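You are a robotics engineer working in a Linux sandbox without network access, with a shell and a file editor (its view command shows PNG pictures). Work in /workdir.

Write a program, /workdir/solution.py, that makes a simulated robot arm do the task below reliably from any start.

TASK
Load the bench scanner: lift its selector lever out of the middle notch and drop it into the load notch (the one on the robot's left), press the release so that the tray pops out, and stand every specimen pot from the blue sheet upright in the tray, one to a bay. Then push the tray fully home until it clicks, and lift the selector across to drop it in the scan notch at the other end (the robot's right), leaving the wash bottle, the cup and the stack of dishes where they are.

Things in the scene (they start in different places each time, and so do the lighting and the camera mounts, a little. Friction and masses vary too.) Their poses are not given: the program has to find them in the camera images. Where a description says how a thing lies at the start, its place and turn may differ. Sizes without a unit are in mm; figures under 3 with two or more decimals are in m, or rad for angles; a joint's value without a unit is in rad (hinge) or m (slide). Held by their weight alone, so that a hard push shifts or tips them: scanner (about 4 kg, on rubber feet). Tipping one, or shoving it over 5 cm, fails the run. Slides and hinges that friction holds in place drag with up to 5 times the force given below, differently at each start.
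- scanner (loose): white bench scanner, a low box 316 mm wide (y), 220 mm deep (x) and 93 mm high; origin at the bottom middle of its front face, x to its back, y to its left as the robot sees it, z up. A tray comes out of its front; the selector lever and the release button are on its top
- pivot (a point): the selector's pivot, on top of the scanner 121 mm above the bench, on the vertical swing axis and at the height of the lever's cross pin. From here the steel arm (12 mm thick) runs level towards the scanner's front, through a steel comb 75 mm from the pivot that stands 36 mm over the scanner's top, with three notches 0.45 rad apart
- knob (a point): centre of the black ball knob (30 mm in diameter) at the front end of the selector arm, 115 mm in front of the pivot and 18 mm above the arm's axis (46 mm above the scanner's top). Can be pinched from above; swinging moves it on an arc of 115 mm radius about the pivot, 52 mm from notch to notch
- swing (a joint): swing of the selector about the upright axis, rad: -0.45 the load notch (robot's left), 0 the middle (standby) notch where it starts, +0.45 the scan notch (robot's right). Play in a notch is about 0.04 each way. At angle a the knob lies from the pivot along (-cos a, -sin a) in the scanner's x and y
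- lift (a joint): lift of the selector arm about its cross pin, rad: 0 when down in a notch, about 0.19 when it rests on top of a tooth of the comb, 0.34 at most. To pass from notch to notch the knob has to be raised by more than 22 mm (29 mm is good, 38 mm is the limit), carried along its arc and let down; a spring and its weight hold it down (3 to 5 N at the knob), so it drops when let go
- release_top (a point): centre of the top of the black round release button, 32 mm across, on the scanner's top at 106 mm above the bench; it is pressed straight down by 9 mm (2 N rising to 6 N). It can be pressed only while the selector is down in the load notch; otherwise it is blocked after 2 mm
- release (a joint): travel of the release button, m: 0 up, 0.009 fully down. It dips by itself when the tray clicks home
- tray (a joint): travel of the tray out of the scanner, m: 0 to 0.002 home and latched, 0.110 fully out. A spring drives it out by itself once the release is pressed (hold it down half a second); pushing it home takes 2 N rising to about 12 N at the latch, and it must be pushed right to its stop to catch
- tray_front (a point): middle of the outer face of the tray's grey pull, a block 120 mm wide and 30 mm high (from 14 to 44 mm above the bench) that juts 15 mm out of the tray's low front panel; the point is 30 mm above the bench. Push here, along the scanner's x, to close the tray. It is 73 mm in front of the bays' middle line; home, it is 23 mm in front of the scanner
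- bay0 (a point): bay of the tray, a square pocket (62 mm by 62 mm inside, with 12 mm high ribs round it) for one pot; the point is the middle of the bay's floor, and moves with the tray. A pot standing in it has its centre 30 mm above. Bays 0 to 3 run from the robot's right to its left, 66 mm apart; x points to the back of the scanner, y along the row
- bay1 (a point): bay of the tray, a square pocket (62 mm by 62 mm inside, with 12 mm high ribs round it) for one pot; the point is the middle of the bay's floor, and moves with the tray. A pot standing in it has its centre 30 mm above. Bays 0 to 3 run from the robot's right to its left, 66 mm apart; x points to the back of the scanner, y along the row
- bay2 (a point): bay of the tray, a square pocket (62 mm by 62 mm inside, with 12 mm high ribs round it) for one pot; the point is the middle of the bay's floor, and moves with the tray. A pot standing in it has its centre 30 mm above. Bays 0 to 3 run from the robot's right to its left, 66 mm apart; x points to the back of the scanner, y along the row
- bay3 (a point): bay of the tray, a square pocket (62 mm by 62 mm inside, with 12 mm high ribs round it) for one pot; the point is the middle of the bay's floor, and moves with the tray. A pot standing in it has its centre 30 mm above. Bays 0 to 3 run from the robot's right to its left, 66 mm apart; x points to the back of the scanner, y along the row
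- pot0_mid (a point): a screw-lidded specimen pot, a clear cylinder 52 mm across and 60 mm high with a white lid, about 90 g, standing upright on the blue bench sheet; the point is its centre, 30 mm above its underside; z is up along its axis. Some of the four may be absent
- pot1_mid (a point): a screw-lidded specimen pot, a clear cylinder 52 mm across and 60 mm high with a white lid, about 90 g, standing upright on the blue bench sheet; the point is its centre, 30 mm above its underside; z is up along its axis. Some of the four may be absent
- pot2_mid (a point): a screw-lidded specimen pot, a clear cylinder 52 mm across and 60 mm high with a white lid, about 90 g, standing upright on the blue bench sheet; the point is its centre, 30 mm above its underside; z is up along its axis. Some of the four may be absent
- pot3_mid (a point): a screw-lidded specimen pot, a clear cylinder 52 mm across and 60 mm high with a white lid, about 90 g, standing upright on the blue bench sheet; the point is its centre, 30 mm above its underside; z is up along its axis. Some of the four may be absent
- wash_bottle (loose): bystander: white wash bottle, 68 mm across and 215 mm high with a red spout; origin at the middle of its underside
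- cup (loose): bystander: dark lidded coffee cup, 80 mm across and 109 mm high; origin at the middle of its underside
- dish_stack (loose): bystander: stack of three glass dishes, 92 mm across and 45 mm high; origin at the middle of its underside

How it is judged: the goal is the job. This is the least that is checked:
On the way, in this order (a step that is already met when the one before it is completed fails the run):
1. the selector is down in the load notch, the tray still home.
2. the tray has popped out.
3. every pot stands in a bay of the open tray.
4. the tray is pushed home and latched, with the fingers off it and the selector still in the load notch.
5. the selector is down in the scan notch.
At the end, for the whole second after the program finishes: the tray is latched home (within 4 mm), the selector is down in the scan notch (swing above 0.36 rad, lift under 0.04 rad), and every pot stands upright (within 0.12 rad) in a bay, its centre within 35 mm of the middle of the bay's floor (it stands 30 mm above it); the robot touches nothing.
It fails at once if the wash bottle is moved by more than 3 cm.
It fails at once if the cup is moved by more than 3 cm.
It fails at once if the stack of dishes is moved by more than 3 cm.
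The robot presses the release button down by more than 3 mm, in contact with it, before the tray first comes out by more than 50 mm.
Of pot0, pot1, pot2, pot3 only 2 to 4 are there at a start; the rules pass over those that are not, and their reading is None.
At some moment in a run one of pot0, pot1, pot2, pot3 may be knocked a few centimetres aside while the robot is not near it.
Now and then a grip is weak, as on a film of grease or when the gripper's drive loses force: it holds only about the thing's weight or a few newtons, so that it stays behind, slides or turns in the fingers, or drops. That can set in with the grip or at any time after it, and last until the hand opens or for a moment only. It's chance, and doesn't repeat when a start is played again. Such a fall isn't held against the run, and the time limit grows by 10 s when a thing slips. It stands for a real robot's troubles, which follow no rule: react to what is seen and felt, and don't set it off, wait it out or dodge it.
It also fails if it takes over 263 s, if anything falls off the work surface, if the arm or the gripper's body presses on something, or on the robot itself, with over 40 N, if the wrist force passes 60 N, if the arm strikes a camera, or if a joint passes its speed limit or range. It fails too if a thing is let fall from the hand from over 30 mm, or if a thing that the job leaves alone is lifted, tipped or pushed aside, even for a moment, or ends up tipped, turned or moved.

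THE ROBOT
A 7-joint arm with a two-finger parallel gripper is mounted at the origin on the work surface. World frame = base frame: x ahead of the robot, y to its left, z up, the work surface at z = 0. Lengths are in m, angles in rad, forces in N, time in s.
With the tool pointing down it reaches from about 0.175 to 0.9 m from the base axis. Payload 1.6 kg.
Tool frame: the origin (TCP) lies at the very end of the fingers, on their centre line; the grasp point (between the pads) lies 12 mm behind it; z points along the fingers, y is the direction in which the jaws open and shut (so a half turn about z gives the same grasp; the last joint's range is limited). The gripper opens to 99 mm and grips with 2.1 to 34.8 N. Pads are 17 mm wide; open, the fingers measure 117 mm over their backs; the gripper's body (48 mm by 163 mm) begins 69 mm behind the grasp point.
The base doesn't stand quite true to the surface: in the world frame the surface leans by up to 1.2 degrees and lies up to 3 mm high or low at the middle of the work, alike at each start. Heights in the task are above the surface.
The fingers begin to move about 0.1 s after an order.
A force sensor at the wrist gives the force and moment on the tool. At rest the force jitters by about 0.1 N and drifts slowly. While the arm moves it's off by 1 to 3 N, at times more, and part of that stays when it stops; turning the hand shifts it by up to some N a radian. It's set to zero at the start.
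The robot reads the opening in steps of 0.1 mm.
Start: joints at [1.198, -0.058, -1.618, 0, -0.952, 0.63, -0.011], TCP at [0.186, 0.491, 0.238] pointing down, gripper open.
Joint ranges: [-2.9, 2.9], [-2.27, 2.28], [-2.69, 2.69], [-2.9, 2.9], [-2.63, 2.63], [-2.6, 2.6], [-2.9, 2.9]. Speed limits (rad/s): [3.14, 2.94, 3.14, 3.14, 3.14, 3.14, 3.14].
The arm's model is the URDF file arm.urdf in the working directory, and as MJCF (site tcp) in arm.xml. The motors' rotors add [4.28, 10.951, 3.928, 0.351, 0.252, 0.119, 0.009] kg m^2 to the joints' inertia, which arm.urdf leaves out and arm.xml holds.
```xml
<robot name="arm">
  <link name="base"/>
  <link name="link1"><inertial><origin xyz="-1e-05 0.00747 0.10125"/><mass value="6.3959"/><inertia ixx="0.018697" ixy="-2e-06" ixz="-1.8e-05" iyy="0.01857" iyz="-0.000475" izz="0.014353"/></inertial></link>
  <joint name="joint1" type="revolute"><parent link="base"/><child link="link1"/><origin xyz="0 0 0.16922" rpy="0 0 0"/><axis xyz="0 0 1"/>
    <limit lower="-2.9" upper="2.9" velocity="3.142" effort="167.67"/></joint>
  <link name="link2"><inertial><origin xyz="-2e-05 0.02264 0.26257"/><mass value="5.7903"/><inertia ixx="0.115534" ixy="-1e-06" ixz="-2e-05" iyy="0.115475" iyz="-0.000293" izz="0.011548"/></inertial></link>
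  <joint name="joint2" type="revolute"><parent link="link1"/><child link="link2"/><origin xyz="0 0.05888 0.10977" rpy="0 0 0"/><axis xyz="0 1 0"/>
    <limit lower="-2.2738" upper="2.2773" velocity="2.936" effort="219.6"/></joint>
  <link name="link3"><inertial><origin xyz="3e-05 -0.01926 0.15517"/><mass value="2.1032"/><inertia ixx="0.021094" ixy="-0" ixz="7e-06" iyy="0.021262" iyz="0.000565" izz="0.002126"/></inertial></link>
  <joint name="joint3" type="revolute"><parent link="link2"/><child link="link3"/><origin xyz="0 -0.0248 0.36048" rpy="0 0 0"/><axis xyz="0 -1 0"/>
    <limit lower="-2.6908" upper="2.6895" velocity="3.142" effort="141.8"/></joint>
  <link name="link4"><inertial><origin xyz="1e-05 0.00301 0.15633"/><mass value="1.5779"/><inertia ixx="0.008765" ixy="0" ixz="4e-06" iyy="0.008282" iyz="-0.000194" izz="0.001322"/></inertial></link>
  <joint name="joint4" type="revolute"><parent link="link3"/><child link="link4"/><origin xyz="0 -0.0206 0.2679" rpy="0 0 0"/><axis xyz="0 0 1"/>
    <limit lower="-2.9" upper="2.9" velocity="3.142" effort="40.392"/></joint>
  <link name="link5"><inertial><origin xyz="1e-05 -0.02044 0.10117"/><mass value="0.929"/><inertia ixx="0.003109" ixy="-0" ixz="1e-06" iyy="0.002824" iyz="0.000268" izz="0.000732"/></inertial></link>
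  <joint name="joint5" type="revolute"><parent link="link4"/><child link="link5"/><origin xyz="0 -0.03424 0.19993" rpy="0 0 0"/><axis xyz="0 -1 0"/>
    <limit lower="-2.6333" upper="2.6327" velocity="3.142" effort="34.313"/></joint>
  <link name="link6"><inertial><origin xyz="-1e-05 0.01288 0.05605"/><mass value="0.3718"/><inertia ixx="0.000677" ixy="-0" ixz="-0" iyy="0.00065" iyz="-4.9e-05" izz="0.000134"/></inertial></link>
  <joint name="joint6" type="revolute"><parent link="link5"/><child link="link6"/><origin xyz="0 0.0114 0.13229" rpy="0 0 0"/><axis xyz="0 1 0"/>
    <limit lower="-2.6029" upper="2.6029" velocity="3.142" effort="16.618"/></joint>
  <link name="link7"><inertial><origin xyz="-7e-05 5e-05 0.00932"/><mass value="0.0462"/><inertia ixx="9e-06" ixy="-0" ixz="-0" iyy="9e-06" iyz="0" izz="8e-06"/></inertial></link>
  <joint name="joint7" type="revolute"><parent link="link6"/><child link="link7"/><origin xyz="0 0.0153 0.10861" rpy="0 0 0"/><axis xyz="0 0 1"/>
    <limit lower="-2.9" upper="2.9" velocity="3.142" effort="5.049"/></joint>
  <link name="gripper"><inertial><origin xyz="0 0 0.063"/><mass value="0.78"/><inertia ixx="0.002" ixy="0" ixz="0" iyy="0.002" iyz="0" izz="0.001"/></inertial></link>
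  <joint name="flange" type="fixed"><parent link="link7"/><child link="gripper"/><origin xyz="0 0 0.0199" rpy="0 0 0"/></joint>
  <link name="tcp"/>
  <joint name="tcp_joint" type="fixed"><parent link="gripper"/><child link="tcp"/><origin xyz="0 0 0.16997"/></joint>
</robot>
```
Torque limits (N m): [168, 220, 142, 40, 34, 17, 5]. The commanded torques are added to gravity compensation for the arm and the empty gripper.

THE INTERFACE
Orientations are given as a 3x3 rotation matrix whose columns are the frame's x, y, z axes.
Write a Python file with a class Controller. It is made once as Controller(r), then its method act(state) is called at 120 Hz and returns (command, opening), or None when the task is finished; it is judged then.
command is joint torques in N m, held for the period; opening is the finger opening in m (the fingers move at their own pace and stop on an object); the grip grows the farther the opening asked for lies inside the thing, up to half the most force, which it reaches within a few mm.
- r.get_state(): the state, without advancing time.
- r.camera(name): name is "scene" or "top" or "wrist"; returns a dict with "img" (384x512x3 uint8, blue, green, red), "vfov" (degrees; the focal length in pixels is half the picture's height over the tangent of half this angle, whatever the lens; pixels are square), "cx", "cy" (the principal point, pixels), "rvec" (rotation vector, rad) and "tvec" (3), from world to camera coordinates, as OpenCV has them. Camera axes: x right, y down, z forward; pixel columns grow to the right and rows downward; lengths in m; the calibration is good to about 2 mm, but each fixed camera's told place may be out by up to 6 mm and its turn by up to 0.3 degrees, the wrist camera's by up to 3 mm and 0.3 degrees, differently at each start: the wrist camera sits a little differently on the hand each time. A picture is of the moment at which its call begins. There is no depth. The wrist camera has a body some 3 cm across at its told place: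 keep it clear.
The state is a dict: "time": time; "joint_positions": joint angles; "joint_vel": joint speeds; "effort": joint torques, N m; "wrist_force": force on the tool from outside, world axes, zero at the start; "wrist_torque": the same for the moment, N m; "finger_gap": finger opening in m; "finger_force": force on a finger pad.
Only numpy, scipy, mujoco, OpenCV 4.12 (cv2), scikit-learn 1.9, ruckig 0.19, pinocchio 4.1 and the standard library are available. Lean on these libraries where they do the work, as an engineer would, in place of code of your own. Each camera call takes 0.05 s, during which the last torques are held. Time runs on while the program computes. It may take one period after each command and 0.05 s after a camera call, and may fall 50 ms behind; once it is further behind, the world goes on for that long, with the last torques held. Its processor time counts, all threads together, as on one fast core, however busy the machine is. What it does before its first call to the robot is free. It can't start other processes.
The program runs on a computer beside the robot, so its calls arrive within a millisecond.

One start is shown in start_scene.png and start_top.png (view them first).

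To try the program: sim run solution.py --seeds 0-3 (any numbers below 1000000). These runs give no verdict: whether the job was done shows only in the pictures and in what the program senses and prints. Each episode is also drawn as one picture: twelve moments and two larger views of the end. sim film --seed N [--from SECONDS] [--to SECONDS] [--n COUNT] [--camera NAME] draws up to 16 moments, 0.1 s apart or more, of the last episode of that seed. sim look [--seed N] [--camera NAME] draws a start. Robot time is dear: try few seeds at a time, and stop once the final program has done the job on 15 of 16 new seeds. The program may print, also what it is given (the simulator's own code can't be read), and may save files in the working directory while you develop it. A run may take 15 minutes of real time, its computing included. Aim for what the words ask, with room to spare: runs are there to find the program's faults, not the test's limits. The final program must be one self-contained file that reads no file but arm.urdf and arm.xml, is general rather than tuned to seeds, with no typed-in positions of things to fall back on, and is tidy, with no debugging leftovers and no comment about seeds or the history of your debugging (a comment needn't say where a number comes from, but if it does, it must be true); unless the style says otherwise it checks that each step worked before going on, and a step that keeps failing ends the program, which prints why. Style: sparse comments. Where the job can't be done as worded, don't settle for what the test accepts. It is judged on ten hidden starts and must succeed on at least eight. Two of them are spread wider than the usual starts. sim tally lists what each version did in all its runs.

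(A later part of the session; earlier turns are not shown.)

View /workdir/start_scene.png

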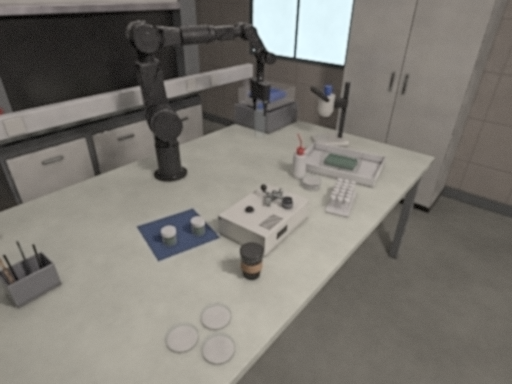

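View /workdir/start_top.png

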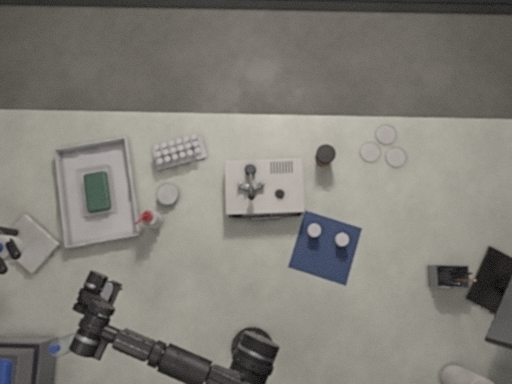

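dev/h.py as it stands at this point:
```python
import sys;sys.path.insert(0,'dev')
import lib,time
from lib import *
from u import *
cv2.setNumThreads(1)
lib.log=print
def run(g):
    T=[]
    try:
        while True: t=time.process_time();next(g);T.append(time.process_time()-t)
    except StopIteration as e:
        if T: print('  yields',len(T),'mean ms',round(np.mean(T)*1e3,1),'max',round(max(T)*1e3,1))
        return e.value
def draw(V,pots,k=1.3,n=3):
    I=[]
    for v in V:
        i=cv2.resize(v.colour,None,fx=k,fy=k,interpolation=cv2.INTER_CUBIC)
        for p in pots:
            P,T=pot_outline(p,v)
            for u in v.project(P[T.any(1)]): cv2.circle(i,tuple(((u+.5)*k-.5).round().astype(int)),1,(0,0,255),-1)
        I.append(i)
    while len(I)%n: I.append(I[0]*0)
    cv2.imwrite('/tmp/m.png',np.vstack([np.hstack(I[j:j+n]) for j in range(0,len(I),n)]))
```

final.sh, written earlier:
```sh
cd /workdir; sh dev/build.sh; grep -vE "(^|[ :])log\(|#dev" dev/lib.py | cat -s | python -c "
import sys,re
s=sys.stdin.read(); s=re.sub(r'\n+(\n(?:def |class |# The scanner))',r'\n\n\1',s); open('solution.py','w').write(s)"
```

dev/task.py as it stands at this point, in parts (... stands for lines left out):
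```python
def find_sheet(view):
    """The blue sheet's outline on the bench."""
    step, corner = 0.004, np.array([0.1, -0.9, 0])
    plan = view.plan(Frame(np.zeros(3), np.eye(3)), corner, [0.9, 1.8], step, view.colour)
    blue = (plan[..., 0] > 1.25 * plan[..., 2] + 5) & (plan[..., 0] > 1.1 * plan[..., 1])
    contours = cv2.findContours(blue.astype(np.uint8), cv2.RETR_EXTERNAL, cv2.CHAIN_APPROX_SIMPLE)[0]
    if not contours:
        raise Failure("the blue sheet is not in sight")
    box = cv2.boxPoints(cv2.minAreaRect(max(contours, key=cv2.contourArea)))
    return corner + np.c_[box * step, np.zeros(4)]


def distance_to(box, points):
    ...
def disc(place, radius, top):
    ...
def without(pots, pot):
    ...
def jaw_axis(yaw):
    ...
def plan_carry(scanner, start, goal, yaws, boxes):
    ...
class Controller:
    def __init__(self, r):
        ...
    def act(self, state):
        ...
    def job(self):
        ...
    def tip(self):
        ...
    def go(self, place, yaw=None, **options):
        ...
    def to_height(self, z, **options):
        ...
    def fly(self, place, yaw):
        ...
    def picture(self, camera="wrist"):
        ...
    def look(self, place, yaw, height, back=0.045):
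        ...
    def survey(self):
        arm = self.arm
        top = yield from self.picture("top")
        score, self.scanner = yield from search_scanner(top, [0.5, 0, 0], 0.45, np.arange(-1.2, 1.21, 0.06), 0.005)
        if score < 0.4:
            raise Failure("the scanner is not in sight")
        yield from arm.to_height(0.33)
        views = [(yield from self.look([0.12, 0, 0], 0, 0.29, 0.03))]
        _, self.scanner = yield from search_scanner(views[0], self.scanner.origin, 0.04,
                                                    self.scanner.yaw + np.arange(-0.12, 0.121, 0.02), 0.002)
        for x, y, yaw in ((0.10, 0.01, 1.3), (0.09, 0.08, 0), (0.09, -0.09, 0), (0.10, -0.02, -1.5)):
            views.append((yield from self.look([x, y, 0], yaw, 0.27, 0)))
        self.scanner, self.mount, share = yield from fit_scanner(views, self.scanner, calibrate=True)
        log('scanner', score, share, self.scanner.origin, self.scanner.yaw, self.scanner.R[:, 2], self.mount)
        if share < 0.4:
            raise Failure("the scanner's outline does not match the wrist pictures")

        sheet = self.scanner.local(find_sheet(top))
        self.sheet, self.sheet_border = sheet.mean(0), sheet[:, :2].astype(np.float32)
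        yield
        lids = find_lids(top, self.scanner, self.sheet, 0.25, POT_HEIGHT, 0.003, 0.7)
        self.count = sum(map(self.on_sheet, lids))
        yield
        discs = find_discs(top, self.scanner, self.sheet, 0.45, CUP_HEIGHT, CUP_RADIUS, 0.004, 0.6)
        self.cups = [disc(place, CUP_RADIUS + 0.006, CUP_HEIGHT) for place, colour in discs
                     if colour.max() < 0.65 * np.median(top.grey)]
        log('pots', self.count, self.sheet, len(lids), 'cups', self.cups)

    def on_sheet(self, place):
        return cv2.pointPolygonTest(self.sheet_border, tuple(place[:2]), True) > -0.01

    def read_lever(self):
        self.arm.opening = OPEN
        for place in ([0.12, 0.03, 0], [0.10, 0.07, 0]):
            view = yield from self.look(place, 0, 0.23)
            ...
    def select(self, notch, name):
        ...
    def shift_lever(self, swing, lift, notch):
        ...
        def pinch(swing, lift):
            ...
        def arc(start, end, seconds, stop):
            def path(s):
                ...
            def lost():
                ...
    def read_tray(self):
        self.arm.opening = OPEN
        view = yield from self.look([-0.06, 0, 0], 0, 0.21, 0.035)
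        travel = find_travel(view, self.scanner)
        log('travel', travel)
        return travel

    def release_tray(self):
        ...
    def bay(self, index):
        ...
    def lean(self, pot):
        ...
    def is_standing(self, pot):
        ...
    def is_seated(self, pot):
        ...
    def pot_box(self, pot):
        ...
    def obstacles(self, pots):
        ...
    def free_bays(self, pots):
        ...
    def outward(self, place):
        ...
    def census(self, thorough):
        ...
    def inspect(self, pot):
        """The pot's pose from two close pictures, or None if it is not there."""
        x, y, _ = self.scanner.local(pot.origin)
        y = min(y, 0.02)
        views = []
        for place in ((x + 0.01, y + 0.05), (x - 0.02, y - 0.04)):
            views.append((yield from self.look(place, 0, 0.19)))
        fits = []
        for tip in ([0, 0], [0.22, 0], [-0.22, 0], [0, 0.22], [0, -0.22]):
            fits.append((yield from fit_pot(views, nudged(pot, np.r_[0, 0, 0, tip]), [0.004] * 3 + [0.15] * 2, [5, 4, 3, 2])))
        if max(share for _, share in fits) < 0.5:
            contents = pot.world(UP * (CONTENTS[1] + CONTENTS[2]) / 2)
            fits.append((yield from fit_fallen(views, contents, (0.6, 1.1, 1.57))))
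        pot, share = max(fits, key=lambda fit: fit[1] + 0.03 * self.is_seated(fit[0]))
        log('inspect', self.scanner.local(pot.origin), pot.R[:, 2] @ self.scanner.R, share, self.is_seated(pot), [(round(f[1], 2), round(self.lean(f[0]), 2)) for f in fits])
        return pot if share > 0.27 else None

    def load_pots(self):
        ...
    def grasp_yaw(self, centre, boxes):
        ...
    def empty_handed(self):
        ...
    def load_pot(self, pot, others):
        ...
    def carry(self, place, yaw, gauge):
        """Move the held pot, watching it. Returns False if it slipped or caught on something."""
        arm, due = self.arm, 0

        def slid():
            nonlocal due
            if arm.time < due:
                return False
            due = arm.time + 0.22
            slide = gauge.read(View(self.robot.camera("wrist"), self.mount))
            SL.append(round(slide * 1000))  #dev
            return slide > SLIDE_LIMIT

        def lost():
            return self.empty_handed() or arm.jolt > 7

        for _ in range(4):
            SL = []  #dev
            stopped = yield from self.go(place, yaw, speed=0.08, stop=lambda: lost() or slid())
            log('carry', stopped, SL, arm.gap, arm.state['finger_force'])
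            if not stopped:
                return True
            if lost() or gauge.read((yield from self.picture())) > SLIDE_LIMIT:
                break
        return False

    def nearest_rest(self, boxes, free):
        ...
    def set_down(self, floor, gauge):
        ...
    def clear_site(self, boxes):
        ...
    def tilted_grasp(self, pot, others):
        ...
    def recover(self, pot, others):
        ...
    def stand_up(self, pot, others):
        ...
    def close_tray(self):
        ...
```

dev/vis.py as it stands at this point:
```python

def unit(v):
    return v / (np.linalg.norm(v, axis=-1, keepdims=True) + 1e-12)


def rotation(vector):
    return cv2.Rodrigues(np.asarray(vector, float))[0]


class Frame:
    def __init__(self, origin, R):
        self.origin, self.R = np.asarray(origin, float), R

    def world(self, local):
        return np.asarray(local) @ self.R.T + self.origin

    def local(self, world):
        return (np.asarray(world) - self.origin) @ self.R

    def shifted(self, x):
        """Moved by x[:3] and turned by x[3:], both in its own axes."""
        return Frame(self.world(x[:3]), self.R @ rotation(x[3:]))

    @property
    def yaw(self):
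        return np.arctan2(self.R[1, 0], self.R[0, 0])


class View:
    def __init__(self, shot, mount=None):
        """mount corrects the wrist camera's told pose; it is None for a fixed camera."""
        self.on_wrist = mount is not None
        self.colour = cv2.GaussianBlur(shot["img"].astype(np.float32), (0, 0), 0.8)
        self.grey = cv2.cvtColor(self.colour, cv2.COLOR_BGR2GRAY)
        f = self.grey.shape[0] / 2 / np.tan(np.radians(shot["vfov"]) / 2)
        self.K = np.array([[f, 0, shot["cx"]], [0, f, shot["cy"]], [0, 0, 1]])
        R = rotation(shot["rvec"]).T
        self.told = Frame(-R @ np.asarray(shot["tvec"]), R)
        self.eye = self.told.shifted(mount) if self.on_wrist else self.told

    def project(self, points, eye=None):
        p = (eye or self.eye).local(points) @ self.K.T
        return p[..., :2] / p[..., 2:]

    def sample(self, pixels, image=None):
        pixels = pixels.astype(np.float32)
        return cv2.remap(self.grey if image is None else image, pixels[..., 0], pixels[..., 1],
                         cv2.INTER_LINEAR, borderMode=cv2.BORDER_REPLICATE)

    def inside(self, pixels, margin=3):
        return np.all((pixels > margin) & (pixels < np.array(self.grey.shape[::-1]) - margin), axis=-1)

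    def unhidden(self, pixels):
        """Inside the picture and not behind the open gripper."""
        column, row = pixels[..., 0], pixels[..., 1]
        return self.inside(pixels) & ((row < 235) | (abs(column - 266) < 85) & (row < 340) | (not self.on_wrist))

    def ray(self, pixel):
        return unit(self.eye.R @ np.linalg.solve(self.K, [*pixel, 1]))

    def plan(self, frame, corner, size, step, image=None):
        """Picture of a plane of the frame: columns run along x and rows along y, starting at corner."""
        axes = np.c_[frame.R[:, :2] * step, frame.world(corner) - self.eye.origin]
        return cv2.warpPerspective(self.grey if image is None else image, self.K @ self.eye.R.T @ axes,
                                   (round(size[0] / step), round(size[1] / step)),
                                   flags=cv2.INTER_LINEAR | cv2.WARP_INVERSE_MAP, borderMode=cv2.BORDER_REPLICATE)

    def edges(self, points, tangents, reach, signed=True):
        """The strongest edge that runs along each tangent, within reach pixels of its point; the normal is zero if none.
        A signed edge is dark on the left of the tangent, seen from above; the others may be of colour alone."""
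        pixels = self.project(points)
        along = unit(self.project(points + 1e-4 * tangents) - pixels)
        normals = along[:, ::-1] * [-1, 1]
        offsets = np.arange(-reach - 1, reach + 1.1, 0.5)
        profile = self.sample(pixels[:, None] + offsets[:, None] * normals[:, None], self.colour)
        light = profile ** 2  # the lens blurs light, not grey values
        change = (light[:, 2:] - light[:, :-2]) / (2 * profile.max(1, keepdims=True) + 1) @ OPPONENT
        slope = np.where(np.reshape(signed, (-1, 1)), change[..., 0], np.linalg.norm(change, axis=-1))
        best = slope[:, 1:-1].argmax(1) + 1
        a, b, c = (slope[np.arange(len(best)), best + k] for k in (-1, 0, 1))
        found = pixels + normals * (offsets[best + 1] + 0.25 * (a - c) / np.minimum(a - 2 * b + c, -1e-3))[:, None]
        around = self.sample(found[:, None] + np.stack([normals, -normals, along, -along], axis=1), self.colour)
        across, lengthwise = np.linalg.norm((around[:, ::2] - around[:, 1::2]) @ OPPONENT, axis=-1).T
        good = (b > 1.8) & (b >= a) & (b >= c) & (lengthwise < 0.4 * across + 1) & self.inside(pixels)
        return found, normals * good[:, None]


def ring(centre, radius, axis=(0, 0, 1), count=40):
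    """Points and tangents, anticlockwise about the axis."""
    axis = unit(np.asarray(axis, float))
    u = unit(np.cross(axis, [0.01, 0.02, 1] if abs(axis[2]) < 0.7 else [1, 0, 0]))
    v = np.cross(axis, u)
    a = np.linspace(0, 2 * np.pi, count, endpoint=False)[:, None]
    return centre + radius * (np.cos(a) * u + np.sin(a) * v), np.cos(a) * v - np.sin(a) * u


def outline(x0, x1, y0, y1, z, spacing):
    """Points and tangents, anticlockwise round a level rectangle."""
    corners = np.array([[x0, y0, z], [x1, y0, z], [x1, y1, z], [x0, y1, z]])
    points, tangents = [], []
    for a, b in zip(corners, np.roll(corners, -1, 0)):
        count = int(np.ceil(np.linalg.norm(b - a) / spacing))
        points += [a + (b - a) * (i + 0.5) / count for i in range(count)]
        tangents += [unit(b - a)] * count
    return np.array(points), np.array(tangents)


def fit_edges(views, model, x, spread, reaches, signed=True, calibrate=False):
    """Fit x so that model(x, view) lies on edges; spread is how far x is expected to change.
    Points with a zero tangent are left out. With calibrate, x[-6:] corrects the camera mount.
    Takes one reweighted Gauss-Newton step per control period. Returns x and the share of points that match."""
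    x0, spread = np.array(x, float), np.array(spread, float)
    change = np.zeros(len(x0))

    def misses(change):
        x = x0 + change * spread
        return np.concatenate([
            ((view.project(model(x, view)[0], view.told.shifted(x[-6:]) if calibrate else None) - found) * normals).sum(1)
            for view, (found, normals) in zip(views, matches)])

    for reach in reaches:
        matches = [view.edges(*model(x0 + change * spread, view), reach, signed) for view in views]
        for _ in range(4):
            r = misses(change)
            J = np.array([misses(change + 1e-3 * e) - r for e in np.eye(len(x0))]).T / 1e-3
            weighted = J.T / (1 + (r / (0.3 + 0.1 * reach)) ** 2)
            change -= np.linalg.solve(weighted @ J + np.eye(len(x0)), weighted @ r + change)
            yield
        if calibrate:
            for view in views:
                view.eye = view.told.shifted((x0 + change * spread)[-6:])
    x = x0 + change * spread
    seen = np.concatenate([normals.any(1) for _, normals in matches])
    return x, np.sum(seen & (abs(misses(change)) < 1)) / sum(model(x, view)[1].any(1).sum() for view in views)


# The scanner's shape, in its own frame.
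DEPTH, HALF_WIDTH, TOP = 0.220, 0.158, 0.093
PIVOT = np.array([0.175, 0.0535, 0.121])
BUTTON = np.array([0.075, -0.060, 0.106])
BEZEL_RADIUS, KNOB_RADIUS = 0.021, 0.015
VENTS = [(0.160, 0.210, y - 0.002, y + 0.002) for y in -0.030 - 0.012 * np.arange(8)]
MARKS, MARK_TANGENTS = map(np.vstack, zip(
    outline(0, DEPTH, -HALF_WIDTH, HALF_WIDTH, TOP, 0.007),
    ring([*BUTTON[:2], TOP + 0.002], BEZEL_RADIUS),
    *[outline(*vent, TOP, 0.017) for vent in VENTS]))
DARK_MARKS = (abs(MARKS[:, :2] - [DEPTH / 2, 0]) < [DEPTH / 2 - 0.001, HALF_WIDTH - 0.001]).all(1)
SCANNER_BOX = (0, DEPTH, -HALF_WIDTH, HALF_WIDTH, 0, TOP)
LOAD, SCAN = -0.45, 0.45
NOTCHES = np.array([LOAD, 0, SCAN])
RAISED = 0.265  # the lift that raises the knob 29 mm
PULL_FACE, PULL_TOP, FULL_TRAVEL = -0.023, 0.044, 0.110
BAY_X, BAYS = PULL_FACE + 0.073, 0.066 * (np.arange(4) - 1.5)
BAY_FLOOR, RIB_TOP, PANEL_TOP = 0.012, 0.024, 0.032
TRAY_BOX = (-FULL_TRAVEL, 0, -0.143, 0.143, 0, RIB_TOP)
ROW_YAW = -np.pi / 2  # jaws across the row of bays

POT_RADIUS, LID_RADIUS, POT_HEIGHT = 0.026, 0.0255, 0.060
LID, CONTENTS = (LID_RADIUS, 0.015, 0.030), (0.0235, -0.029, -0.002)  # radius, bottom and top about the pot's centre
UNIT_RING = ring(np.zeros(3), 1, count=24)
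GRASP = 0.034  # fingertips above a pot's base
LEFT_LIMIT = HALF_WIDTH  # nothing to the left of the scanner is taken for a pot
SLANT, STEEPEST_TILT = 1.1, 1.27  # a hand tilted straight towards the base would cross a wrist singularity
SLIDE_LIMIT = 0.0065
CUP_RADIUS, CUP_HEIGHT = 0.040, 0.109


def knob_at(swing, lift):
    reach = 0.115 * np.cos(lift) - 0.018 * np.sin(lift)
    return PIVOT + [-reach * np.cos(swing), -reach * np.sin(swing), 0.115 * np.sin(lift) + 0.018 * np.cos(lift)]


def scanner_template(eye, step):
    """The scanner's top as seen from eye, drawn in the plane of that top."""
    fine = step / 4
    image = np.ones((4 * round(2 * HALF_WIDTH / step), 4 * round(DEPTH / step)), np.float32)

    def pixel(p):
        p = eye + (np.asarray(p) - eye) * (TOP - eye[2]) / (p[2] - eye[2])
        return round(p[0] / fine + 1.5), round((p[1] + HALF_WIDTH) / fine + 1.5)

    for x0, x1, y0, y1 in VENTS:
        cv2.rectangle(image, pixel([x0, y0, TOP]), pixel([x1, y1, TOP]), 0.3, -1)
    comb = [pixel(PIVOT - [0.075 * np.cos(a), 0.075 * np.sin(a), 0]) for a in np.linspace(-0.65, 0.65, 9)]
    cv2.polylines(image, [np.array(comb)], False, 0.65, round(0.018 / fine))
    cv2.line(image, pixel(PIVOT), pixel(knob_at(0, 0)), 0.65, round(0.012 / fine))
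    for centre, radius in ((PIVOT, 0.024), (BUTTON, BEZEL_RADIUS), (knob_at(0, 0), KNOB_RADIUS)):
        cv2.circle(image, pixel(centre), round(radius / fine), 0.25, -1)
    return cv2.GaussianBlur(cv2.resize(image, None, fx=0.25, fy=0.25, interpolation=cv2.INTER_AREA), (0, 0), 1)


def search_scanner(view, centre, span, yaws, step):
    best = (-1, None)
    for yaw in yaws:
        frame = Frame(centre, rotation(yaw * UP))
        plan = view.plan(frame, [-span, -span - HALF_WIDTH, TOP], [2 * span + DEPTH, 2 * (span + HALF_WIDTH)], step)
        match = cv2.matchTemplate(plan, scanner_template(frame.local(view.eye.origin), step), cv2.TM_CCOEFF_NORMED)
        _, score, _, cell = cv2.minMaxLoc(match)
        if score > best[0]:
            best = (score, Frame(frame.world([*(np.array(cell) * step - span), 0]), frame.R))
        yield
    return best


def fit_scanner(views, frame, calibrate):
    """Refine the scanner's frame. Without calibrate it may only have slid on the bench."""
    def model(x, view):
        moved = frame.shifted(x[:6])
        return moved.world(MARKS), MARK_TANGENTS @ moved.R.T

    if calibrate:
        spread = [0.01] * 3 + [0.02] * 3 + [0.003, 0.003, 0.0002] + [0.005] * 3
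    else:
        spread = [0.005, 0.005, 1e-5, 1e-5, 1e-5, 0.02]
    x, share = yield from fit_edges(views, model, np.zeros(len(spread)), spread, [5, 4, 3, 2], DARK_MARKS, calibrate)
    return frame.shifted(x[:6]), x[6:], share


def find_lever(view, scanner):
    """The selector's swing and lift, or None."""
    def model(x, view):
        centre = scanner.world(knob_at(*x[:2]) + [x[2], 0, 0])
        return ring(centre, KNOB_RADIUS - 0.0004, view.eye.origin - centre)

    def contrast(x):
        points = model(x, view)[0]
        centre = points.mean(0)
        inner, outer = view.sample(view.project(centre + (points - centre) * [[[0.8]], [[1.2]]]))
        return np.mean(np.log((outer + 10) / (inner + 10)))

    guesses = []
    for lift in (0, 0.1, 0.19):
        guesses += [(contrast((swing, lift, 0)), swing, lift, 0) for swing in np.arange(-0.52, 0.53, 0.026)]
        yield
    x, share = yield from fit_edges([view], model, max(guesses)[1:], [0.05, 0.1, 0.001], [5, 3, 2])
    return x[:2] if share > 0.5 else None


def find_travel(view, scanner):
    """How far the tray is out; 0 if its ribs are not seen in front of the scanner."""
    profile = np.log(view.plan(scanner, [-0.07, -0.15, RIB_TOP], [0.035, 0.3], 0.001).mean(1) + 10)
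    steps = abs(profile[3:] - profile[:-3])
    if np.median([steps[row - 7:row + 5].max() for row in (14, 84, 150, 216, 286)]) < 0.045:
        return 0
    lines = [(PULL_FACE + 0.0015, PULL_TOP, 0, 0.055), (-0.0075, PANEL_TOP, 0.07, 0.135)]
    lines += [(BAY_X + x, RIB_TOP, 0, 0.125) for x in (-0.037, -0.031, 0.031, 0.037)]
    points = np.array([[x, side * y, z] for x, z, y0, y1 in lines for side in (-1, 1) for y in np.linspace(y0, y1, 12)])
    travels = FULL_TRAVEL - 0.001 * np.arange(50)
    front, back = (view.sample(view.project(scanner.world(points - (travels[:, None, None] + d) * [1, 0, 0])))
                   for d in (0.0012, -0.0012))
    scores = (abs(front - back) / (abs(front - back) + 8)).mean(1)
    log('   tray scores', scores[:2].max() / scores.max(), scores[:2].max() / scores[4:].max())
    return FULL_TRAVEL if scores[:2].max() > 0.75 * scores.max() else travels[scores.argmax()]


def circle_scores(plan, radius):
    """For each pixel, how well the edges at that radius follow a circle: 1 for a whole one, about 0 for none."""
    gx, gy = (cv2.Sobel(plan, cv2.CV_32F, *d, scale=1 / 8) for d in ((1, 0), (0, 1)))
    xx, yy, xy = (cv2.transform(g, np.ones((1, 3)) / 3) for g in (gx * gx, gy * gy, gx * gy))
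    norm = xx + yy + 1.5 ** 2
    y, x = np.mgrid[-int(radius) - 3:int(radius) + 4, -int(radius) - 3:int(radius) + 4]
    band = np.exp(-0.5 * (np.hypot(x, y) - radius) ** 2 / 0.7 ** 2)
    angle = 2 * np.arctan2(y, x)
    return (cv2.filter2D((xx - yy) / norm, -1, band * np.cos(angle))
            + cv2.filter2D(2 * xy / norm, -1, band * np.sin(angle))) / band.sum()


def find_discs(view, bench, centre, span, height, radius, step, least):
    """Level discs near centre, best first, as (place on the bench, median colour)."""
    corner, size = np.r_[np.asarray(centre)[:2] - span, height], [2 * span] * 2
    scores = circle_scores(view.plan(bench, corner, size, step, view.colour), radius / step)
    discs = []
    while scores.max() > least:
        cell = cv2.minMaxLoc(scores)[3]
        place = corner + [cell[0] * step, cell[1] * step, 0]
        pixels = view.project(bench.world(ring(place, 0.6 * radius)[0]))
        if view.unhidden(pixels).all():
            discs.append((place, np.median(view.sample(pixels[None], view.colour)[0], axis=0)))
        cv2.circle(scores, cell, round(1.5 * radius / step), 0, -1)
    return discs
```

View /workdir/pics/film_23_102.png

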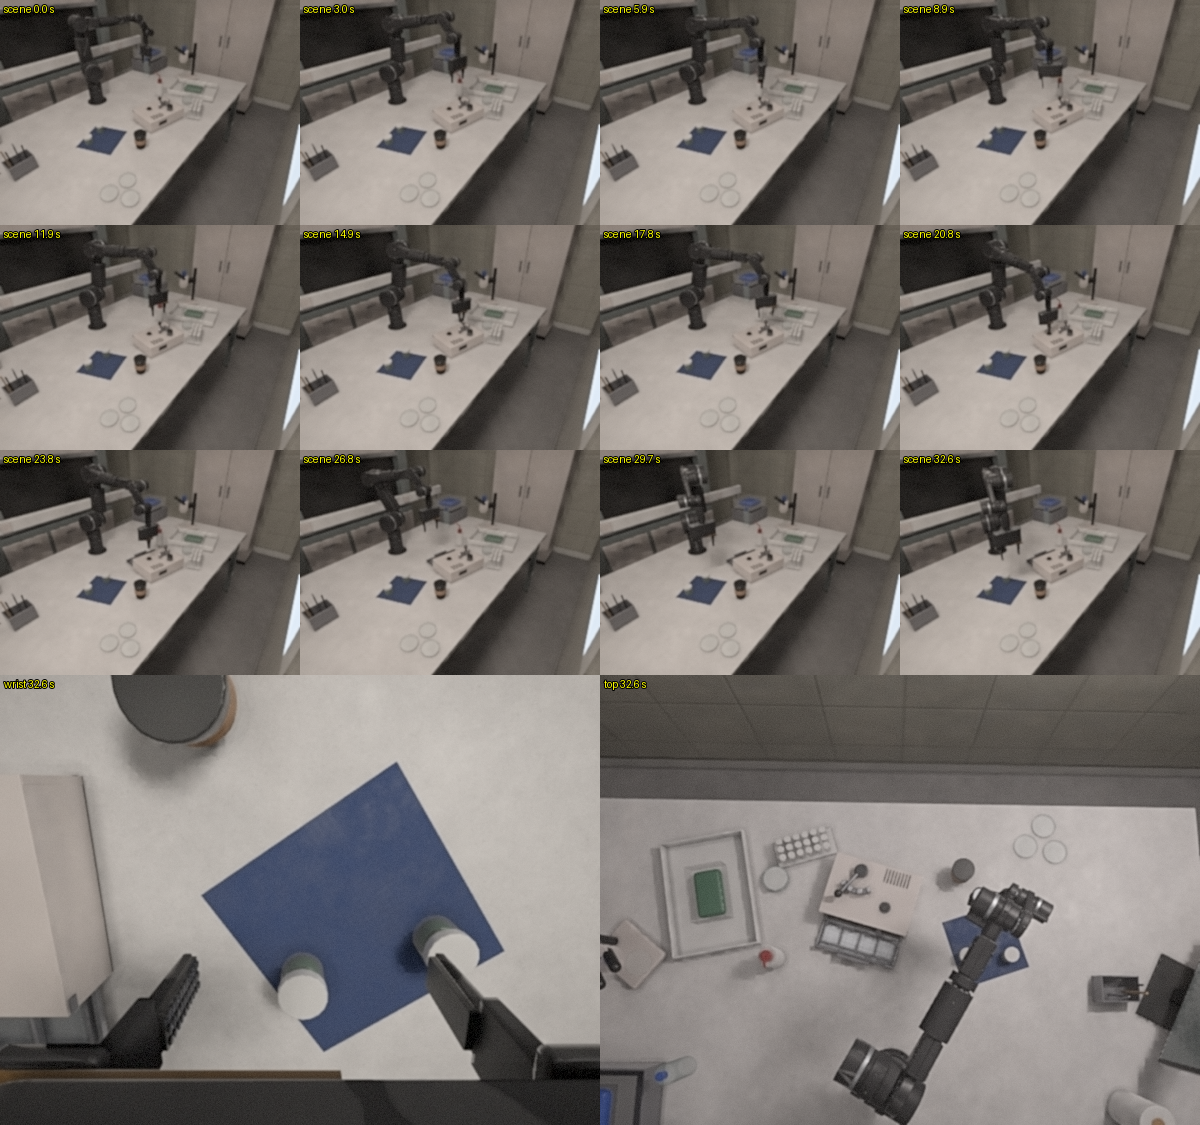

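```bash
cd /workdir; sim run dev/run.py --seeds 102 | grep -v refit
```

```text
seed 102: ran (32.62 s)
  peaks (forces smoothed over 0.04 s; joint_speed as a share of its limit): {'wrist_N': 14.95, 'joint_speed': 0.58}
  printed:
    10.2 scanner 0.7781 0.74 [ 0.5111  0.1064 -0.0022] -0.2681 [0.005 0.005 1.   ] [ 0.0009  0.0019  0.     -0.0008 -0.0026  0.0011]
    10.2 pots 0 [ 0.1111 -0.4062  0.0001] 2 cups []
    12.3 lever [-0.0002  0.0045]
    13.7 pinch 0.029 17.4002
    15.8 carried False 0.029 [-3.0978  2.509  -3.1773]
    18.9 lever [-0.4521  0.0123]
    22.2 pressed [ 0.075  -0.06    0.0987] [-0.2726 -0.8917 11.2865]
    24.9    tray scores 0.8666 0.8666
    24.9 travel 0.11
    29.4   standing [-0.0007 -0.3816  0.0294] [0.0454 0.013  0.9989] 0.7 1
    29.5   standing [ 0.0458 -0.5301  0.0296] [ 0.0021 -0.0264  0.9996] 0.875 1
    Stopped at 31 s: 0 pots are seen on the sheet.
    dev/runs/0439cefa.pkl
seed 102 drawn, picture: /workdir/pics/film_24_102.png
1 run
```

```bash
cd /workdir; cat > dev/t9.py <<'E'
from h import *
import glob
I=[]
for f in sorted(glob.glob('dev/runs/0*.pkl')):
    try: P,L=pickle.load(open(f,'rb'))
    except Exception: continue
    top=View(P[0]); S=Frame(*P[-1]['S'])
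    sh=S.local(find_sheet(top)); print(f,np.linalg.norm(np.diff(sh,axis=0),axis=1), np.median(top.grey))
    print('  ',[(p[:2],c.max().round()) for p,c in find_discs(top,S,sh.mean(0),.45,CUP_HEIGHT,CUP_RADIUS,.004,.6)])
    if '0439' in f:
        print(sh, find_lids(top,S,sh.mean(0),.25,.06,.003,.7))
        i=cv2.resize(P[0]['img'],None,fx=2.5,fy=2.5)
        cv2.polylines(i,[(top.project(S.world(sh))*2.5).astype(np.int32)],True,(0,0,255)); cv2.imwrite('/tmp/m.png',i)
        for c in P:
            if 24<c['t']<25: cv2.imwrite('/tmp/n.png',cv2.resize(c['img'],None,fx=2,fy=2))
E
python dev/t9.py
```

View /tmp/m.png

View /tmp/n.png

```text
dev/runs/0411a90f.pkl [0.2327 0.2333 0.2327] 121.698105
   [(array([ 0.17  , -0.2303]), np.float32(51.0)), (array([ 0.27  , -0.5463]), np.float32(150.0)), (array([ 0.178 , -0.5823]), np.float32(148.0)), (array([ 0.198 , -0.4783]), np.float32(151.0)), (array([-0.074 , -0.3143]), np.float32(89.0))]
dev/runs/04163c78.pkl [0.2327 0.2342 0.2327] 132.67609
   [(array([ 0.2321, -0.3242]), np.float32(55.0)), (array([ 0.2561, -0.6242]), np.float32(158.0)), (array([ 0.3481, -0.5842]), np.float32(159.0)), (array([ 0.2721, -0.5202]), np.float32(160.0)), (array([-0.1079, -0.4082]), np.float32(129.0))]
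dev/runs/0418028a.pkl [0.2336 0.2347 0.2336] 128.3506
   [(array([ 0.3424, -0.2382]), np.float32(45.0)), (array([ 0.1224, -0.4062]), np.float32(87.0))]
dev/runs/0439cefa.pkl [0.1713 0.1971 0.1713] 133.04285
   [(array([ 0.2931, -0.2802]), np.float32(95.0)), (array([ 0.4451, -0.5802]), np.float32(179.0)), (array([ 0.5251, -0.5162]), np.float32(179.0)), (array([ 0.4291, -0.4602]), np.float32(177.0)), (array([-0.0309, -0.3922]), np.float32(104.0)), (array([ 0.0371, -0.5242]), np.float32(115.0))]
[[ 0.0102 -0.4891 -0.0008]
 [ 0.1792 -0.5175 -0.0004]
 [ 0.2119 -0.3232  0.001 ]
 [ 0.0429 -0.2948  0.0005]] [array([-0.0159, -0.4102,  0.06  ]), array([ 0.0531, -0.5242,  0.06  ])]
dev/runs/045bbb1d.pkl [0.2302 0.2307 0.2302] 138.0274
   [(array([ 0.1338, -0.2465]), np.float32(65.0)), (array([-0.0862, -0.4025]), np.float32(141.0)), (array([-0.0662, -0.2785]), np.float32(152.0)), (array([ 0.1218, -0.5585]), np.float32(173.0)), (array([ 0.1498, -0.4665]), np.float32(169.0)), (array([-0.2022, -0.3585]), np.float32(154.0)), (array([ 0.2298, -0.5345]), np.float32(163.0)), (array([ 0.2138, -0.2465]), np.float32(136.0))]
dev/runs/04720836.pkl [0.2327 0.2327 0.2327] 135.73308
   [(array([ 0.1904, -0.3301]), np.float32(51.0)), (array([ 0.2144, -0.4061]), np.float32(126.0)), (array([-0.0176, -0.2981]), np.float32(135.0)), (array([ 0.0864, -0.3141]), np.float32(114.0)), (array([ 0.2264, -0.6221]), np.float32(150.0))]
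dev/runs/04962c89.pkl [0.2328 0.2334 0.2328] 150.74698
   [(array([ 0.0851, -0.3617]), np.float32(64.0)), (array([-0.1389, -0.2897]), np.float32(124.0)), (array([ 0.0211, -0.6577]), np.float32(166.0)), (array([-0.0269, -0.3177]), np.float32(105.0)), (array([ 0.0651, -0.5577]), np.float32(165.0)), (array([ 0.1371, -0.6457]), np.float32(163.0))]
```

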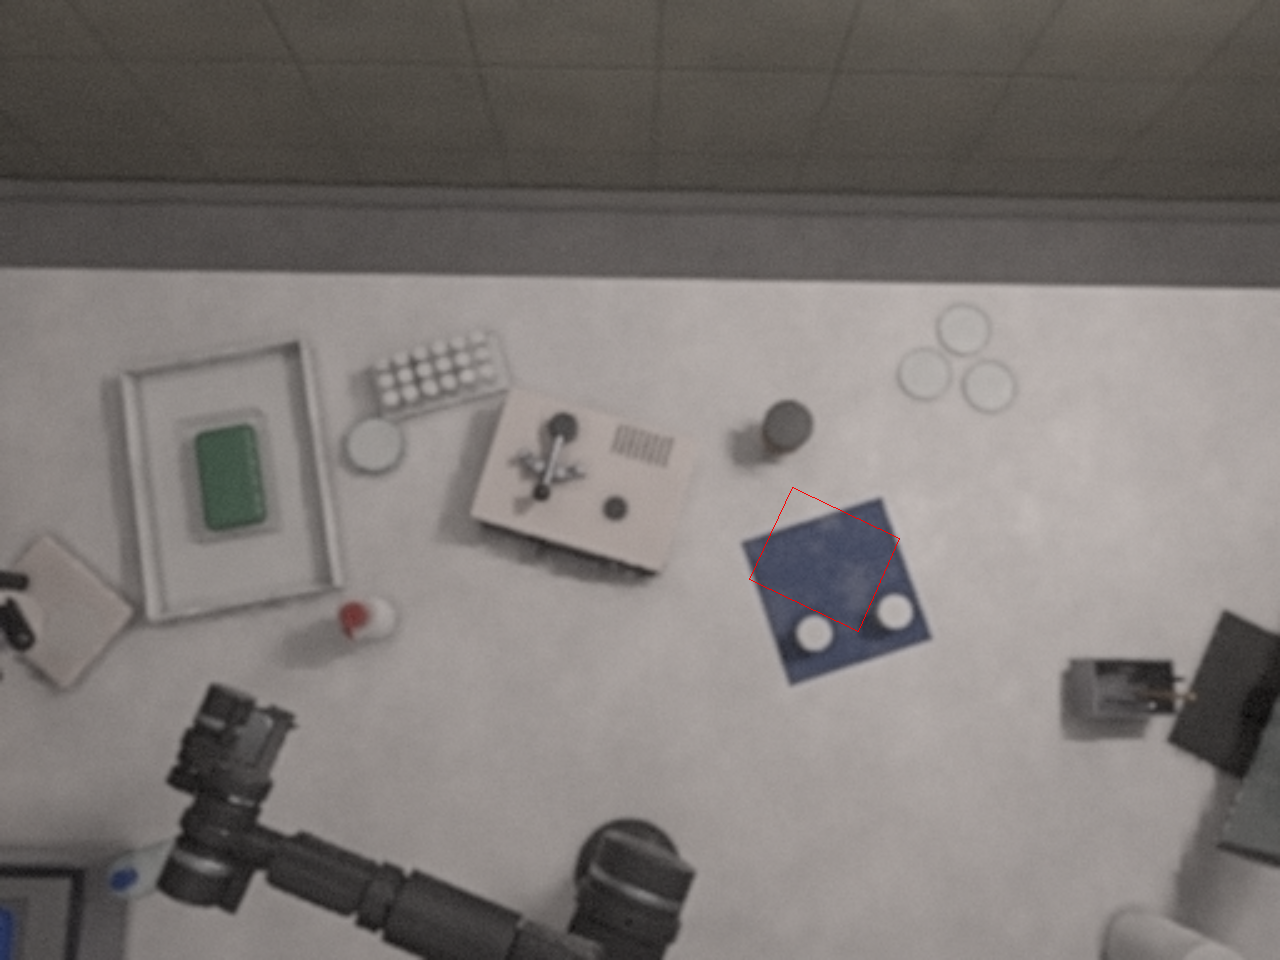

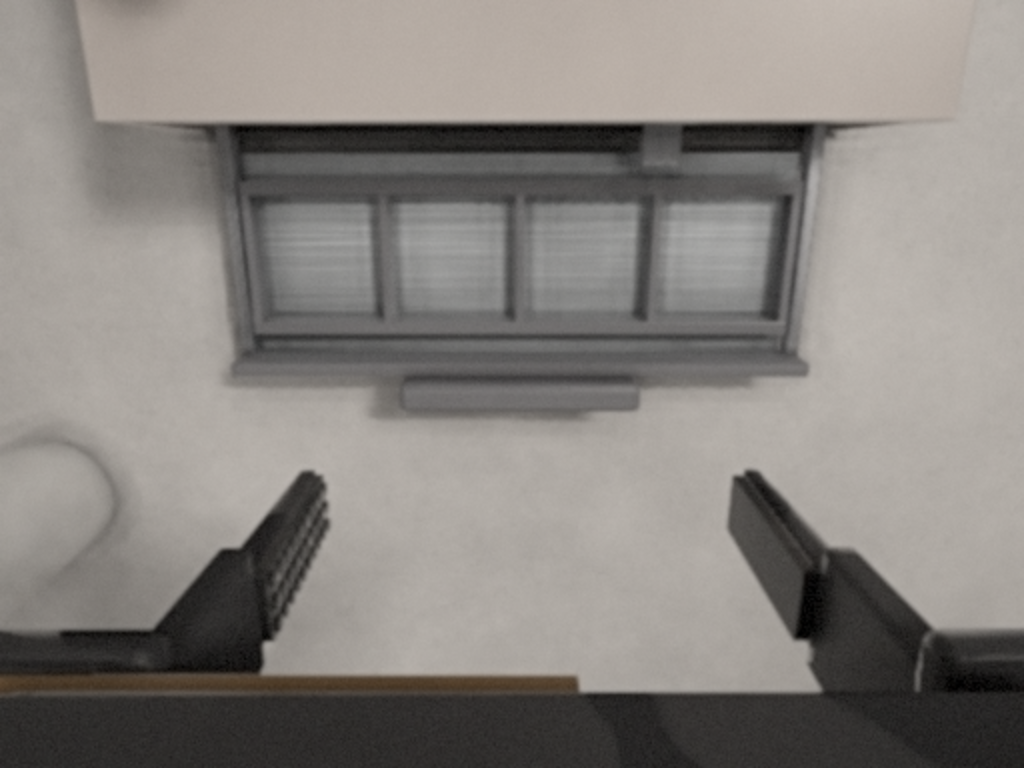

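```bash
cd /workdir && python - <<'E'
s=open('dev/task.py').read()
s=s.replace('''    blue = (plan[..., 0] > 1.25 * plan[..., 2] + 5) & (plan[..., 0] > 1.1 * plan[..., 1])
''','''    blueness = (plan[..., 0] - plan[..., 2]) / (plan[..., 0] + plan[..., 2] + 40)
    blueness -= np.median(blueness)
    blue = blueness > max(0.03, 0.4 * cv2.blur(blueness, (25, 25)).max())
''')
s=s.replace('''        self.cups = [disc(place, CUP_RADIUS + 0.006, CUP_HEIGHT) for place, colour in discs
                     if colour.max() < 0.65 * np.median(top.grey)]
''','''        self.cups = [disc(place, CUP_RADIUS + 0.006, CUP_HEIGHT) for place, colour in discs
                     if colour.max() < 0.8 * np.percentile(top.grey, 75) and not self.on_sheet(place, -0.02)][:1]
''').replace('''    def on_sheet(self, place):
        return cv2.pointPolygonTest(self.sheet_border, tuple(place[:2]), True) > -0.01''','''    def on_sheet(self, place, margin=0.02):
        return cv2.pointPolygonTest(self.sheet_border, tuple(place[:2]), True) > -margin''')
s=s.replace('''        travel = find_travel(view, self.scanner)
        log('travel', travel)
        return travel
''','''        log('travel', find_travel(view, self.scanner))
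        return find_travel(view, self.scanner)
''').replace('''            slide = gauge.read(View(self.robot.camera("wrist"), self.mount))
            SL.append(round(slide * 1000))  #dev
            return slide > SLIDE_LIMIT
''','''            return gauge.read(View(self.robot.camera("wrist"), self.mount)) > SLIDE_LIMIT
''').replace("            SL = []  #dev\n","").replace("stopped, SL,","stopped,")
s=s.replace('''            fits.append((yield from fit_pot(views, nudged(pot, np.r_[0, 0, 0, tip]), [0.004] * 3 + [0.15] * 2, [5, 4, 3, 2])))
''','''            guess = nudged(pot, np.r_[0, 0, 0, tip])
            fits.append((yield from fit_pot(views, guess, [0.004] * 3 + [0.15] * 2, [5, 4, 3, 2])))
''')
open('dev/task.py','w').write(s)
s=open('dev/vis.py').read().replace("> 0.75 * scores.max()","> 0.65 * scores.max()"); open('dev/vis.py','w').write(s)
E
sh dev/final.sh; mkdir -p dev/tops; for s in $(seq 200 229) 102; do f=$(sim look --seed $s --camera top | sed 's/picture: //'); mv $f dev/tops/$s.png; done
cat > dev/t10.py <<'E'
from h import *
import glob
def run(g):
    try:
        while True: next(g)
    except StopIteration as e: return e.value
P,L=pickle.load(open('dev/runs/0411a90f.pkl','rb')); c=P[0]
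I=[]
for f in sorted(glob.glob('dev/tops/*.png')):
    c['img']=cv2.imread(f); top=View(c)
    sc,S=run(search_scanner(top,[.5,0,0],.45,np.arange(-1.2,1.21,.06),.005))
    sh=S.local(find_sheet(top)); on=lambda p,m:cv2.pointPolygonTest(sh[:,:2].astype('f4'),tuple(p[:2]),True)>-m
    lids=[l for l in find_lids(top,S,sh.mean(0),.25,.06,.003,.7) if on(l,.02)]
    cups=[(p,k) for p,k in find_discs(top,S,sh.mean(0),.45,CUP_HEIGHT,CUP_RADIUS,.004,.6) if k.max()<.8*np.percentile(top.grey,75) and not on(p,-.02)][:1]
    print(f[-7:-4],round(sc,2),S.origin[:2],round(S.yaw,2),np.linalg.norm(np.diff(sh,axis=0),axis=1)[:2],len(lids),[round(k.max()/np.percentile(top.grey,75),2) for p,k in cups])
    i=c['img'].copy(); pl=lambda Q,col:cv2.polylines(i,[top.project(S.world(Q)).round().astype(np.int32)],True,col)
    pl(sh,(0,255,255)); pl(outline(0,.22,-.158,.158,.093,.02)[0],(0,0,255))
    for l in lids: pl(ring(l,.026)[0],(0,0,255))
    for p,k in cups: pl(ring(p,.046)[0],(0,255,0))
    I.append(i[110:310,110:430])
while len(I)%6: I.append(I[0]*0)
cv2.imwrite('/tmp/m.png',np.vstack([np.hstack(I[j:j+6]) for j in range(0,len(I),6)]))
E
python dev/t10.py
```

View /tmp/m.png

```text
102 0.77 [0.5091 0.1213] -0.24 [0.2429 0.2454] 2 [np.float32(0.61)]
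200 0.87 [0.4946 0.0447] 0.12 [0.2441 0.2442] 4 [np.float32(0.36)]
201 0.83 [0.6071 0.0515] 0.06 [0.2446 0.2447] 2 [np.float32(0.43)]
202 0.85 [0.5858 0.0406] 0.12 [0.2448 0.2454] 2 [np.float32(0.35)]
203 0.81 [0.5188 0.0578] -0.48 [0.2468 0.247 ] 4 [np.float32(0.4)]
204 0.72 [0.4907 0.0957] -0.06 [0.2431 0.2448] 4 [np.float32(0.37)]
205 0.76 [0.5385 0.0956] 0.3 [0.2494 0.25  ] 4 [np.float32(0.4)]
206 0.87 [0.5498 0.0992] 0.48 [0.2451 0.2433] 4 [np.float32(0.51)]
207 0.73 [0.5734 0.0295] 0.06 [0.2439 0.244 ] 4 [np.float32(0.59)]
208 0.85 [0.4911 0.0287] 0.3 [0.2445 0.2443] 4 [np.float32(0.4)]
209 0.75 [ 0.488 -0.028] -0.24 [0.2433 0.2469] 4 [np.float32(0.55)]
210 0.71 [0.5987 0.0592] -0.06 [0.2451 0.2439] 2 [np.float32(0.59)]
211 0.85 [0.5868 0.0553] 0.06 [0.2396 0.2396] 3 [np.float32(0.42)]
212 0.8 [0.6042 0.0139] 0.18 [0.251  0.2513] 4 [np.float32(0.43)]
213 0.7 [0.5682 0.051 ] -0.06 [0.246  0.2462] 4 [np.float32(0.57)]
214 0.75 [0.515 0.01 ] 0.0 [0.2474 0.2485] 2 [np.float32(0.55)]
215 0.78 [0.606 0.004] 0.18 [0.2458 0.2452] 3 [np.float32(0.35)]
216 0.82 [0.6118 0.0568] 0.06 [0.2433 0.2415] 2 [np.float32(0.31)]
217 0.82 [0.607  0.0733] 0.12 [0.2442 0.247 ] 3 [np.float32(0.5)]
218 0.78 [0.6015 0.0612] 0.06 [0.2425 0.2423] 2 [np.float32(0.36)]
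219 0.83 [0.6093 0.037 ] 0.24 [0.247  0.2467] 2 [np.float32(0.44)]
220 0.82 [0.608  0.0213] 0.24 [0.2486 0.2481] 3 [np.float32(0.57)]
221 0.87 [0.6056 0.043 ] 0.12 [0.2461 0.2461] 3 [np.float32(0.43)]
222 0.71 [0.6015 0.0845] 0.18 [0.2475 0.2486] 4 [np.float32(0.53)]
223 0.83 [ 0.5608 -0.055 ] 0.18 [0.2418 0.243 ] 2 [np.float32(0.36)]
224 0.75 [0.4701 0.1427] -0.18 [0.2456 0.246 ] 2 [np.float32(0.52)]
225 0.79 [ 0.5567 -0.0145] -0.6 [0.2417 0.2407] 3 [np.float32(0.4)]
226 0.73 [0.5903 0.0622] 0.18 [0.2419 0.243 ] 2 [np.float32(0.55)]
227 0.78 [0.535  0.1674] 0.06 [0.244 0.244] 4 [np.float32(0.63)]
228 0.77 [0.4755 0.0737] 0.06 [0.2451 0.2465] 4 [np.float32(0.58)]
229 0.81 [0.605 0.   ] 0.0 [0.2456 0.2455] 4 [np.float32(0.44)]
```

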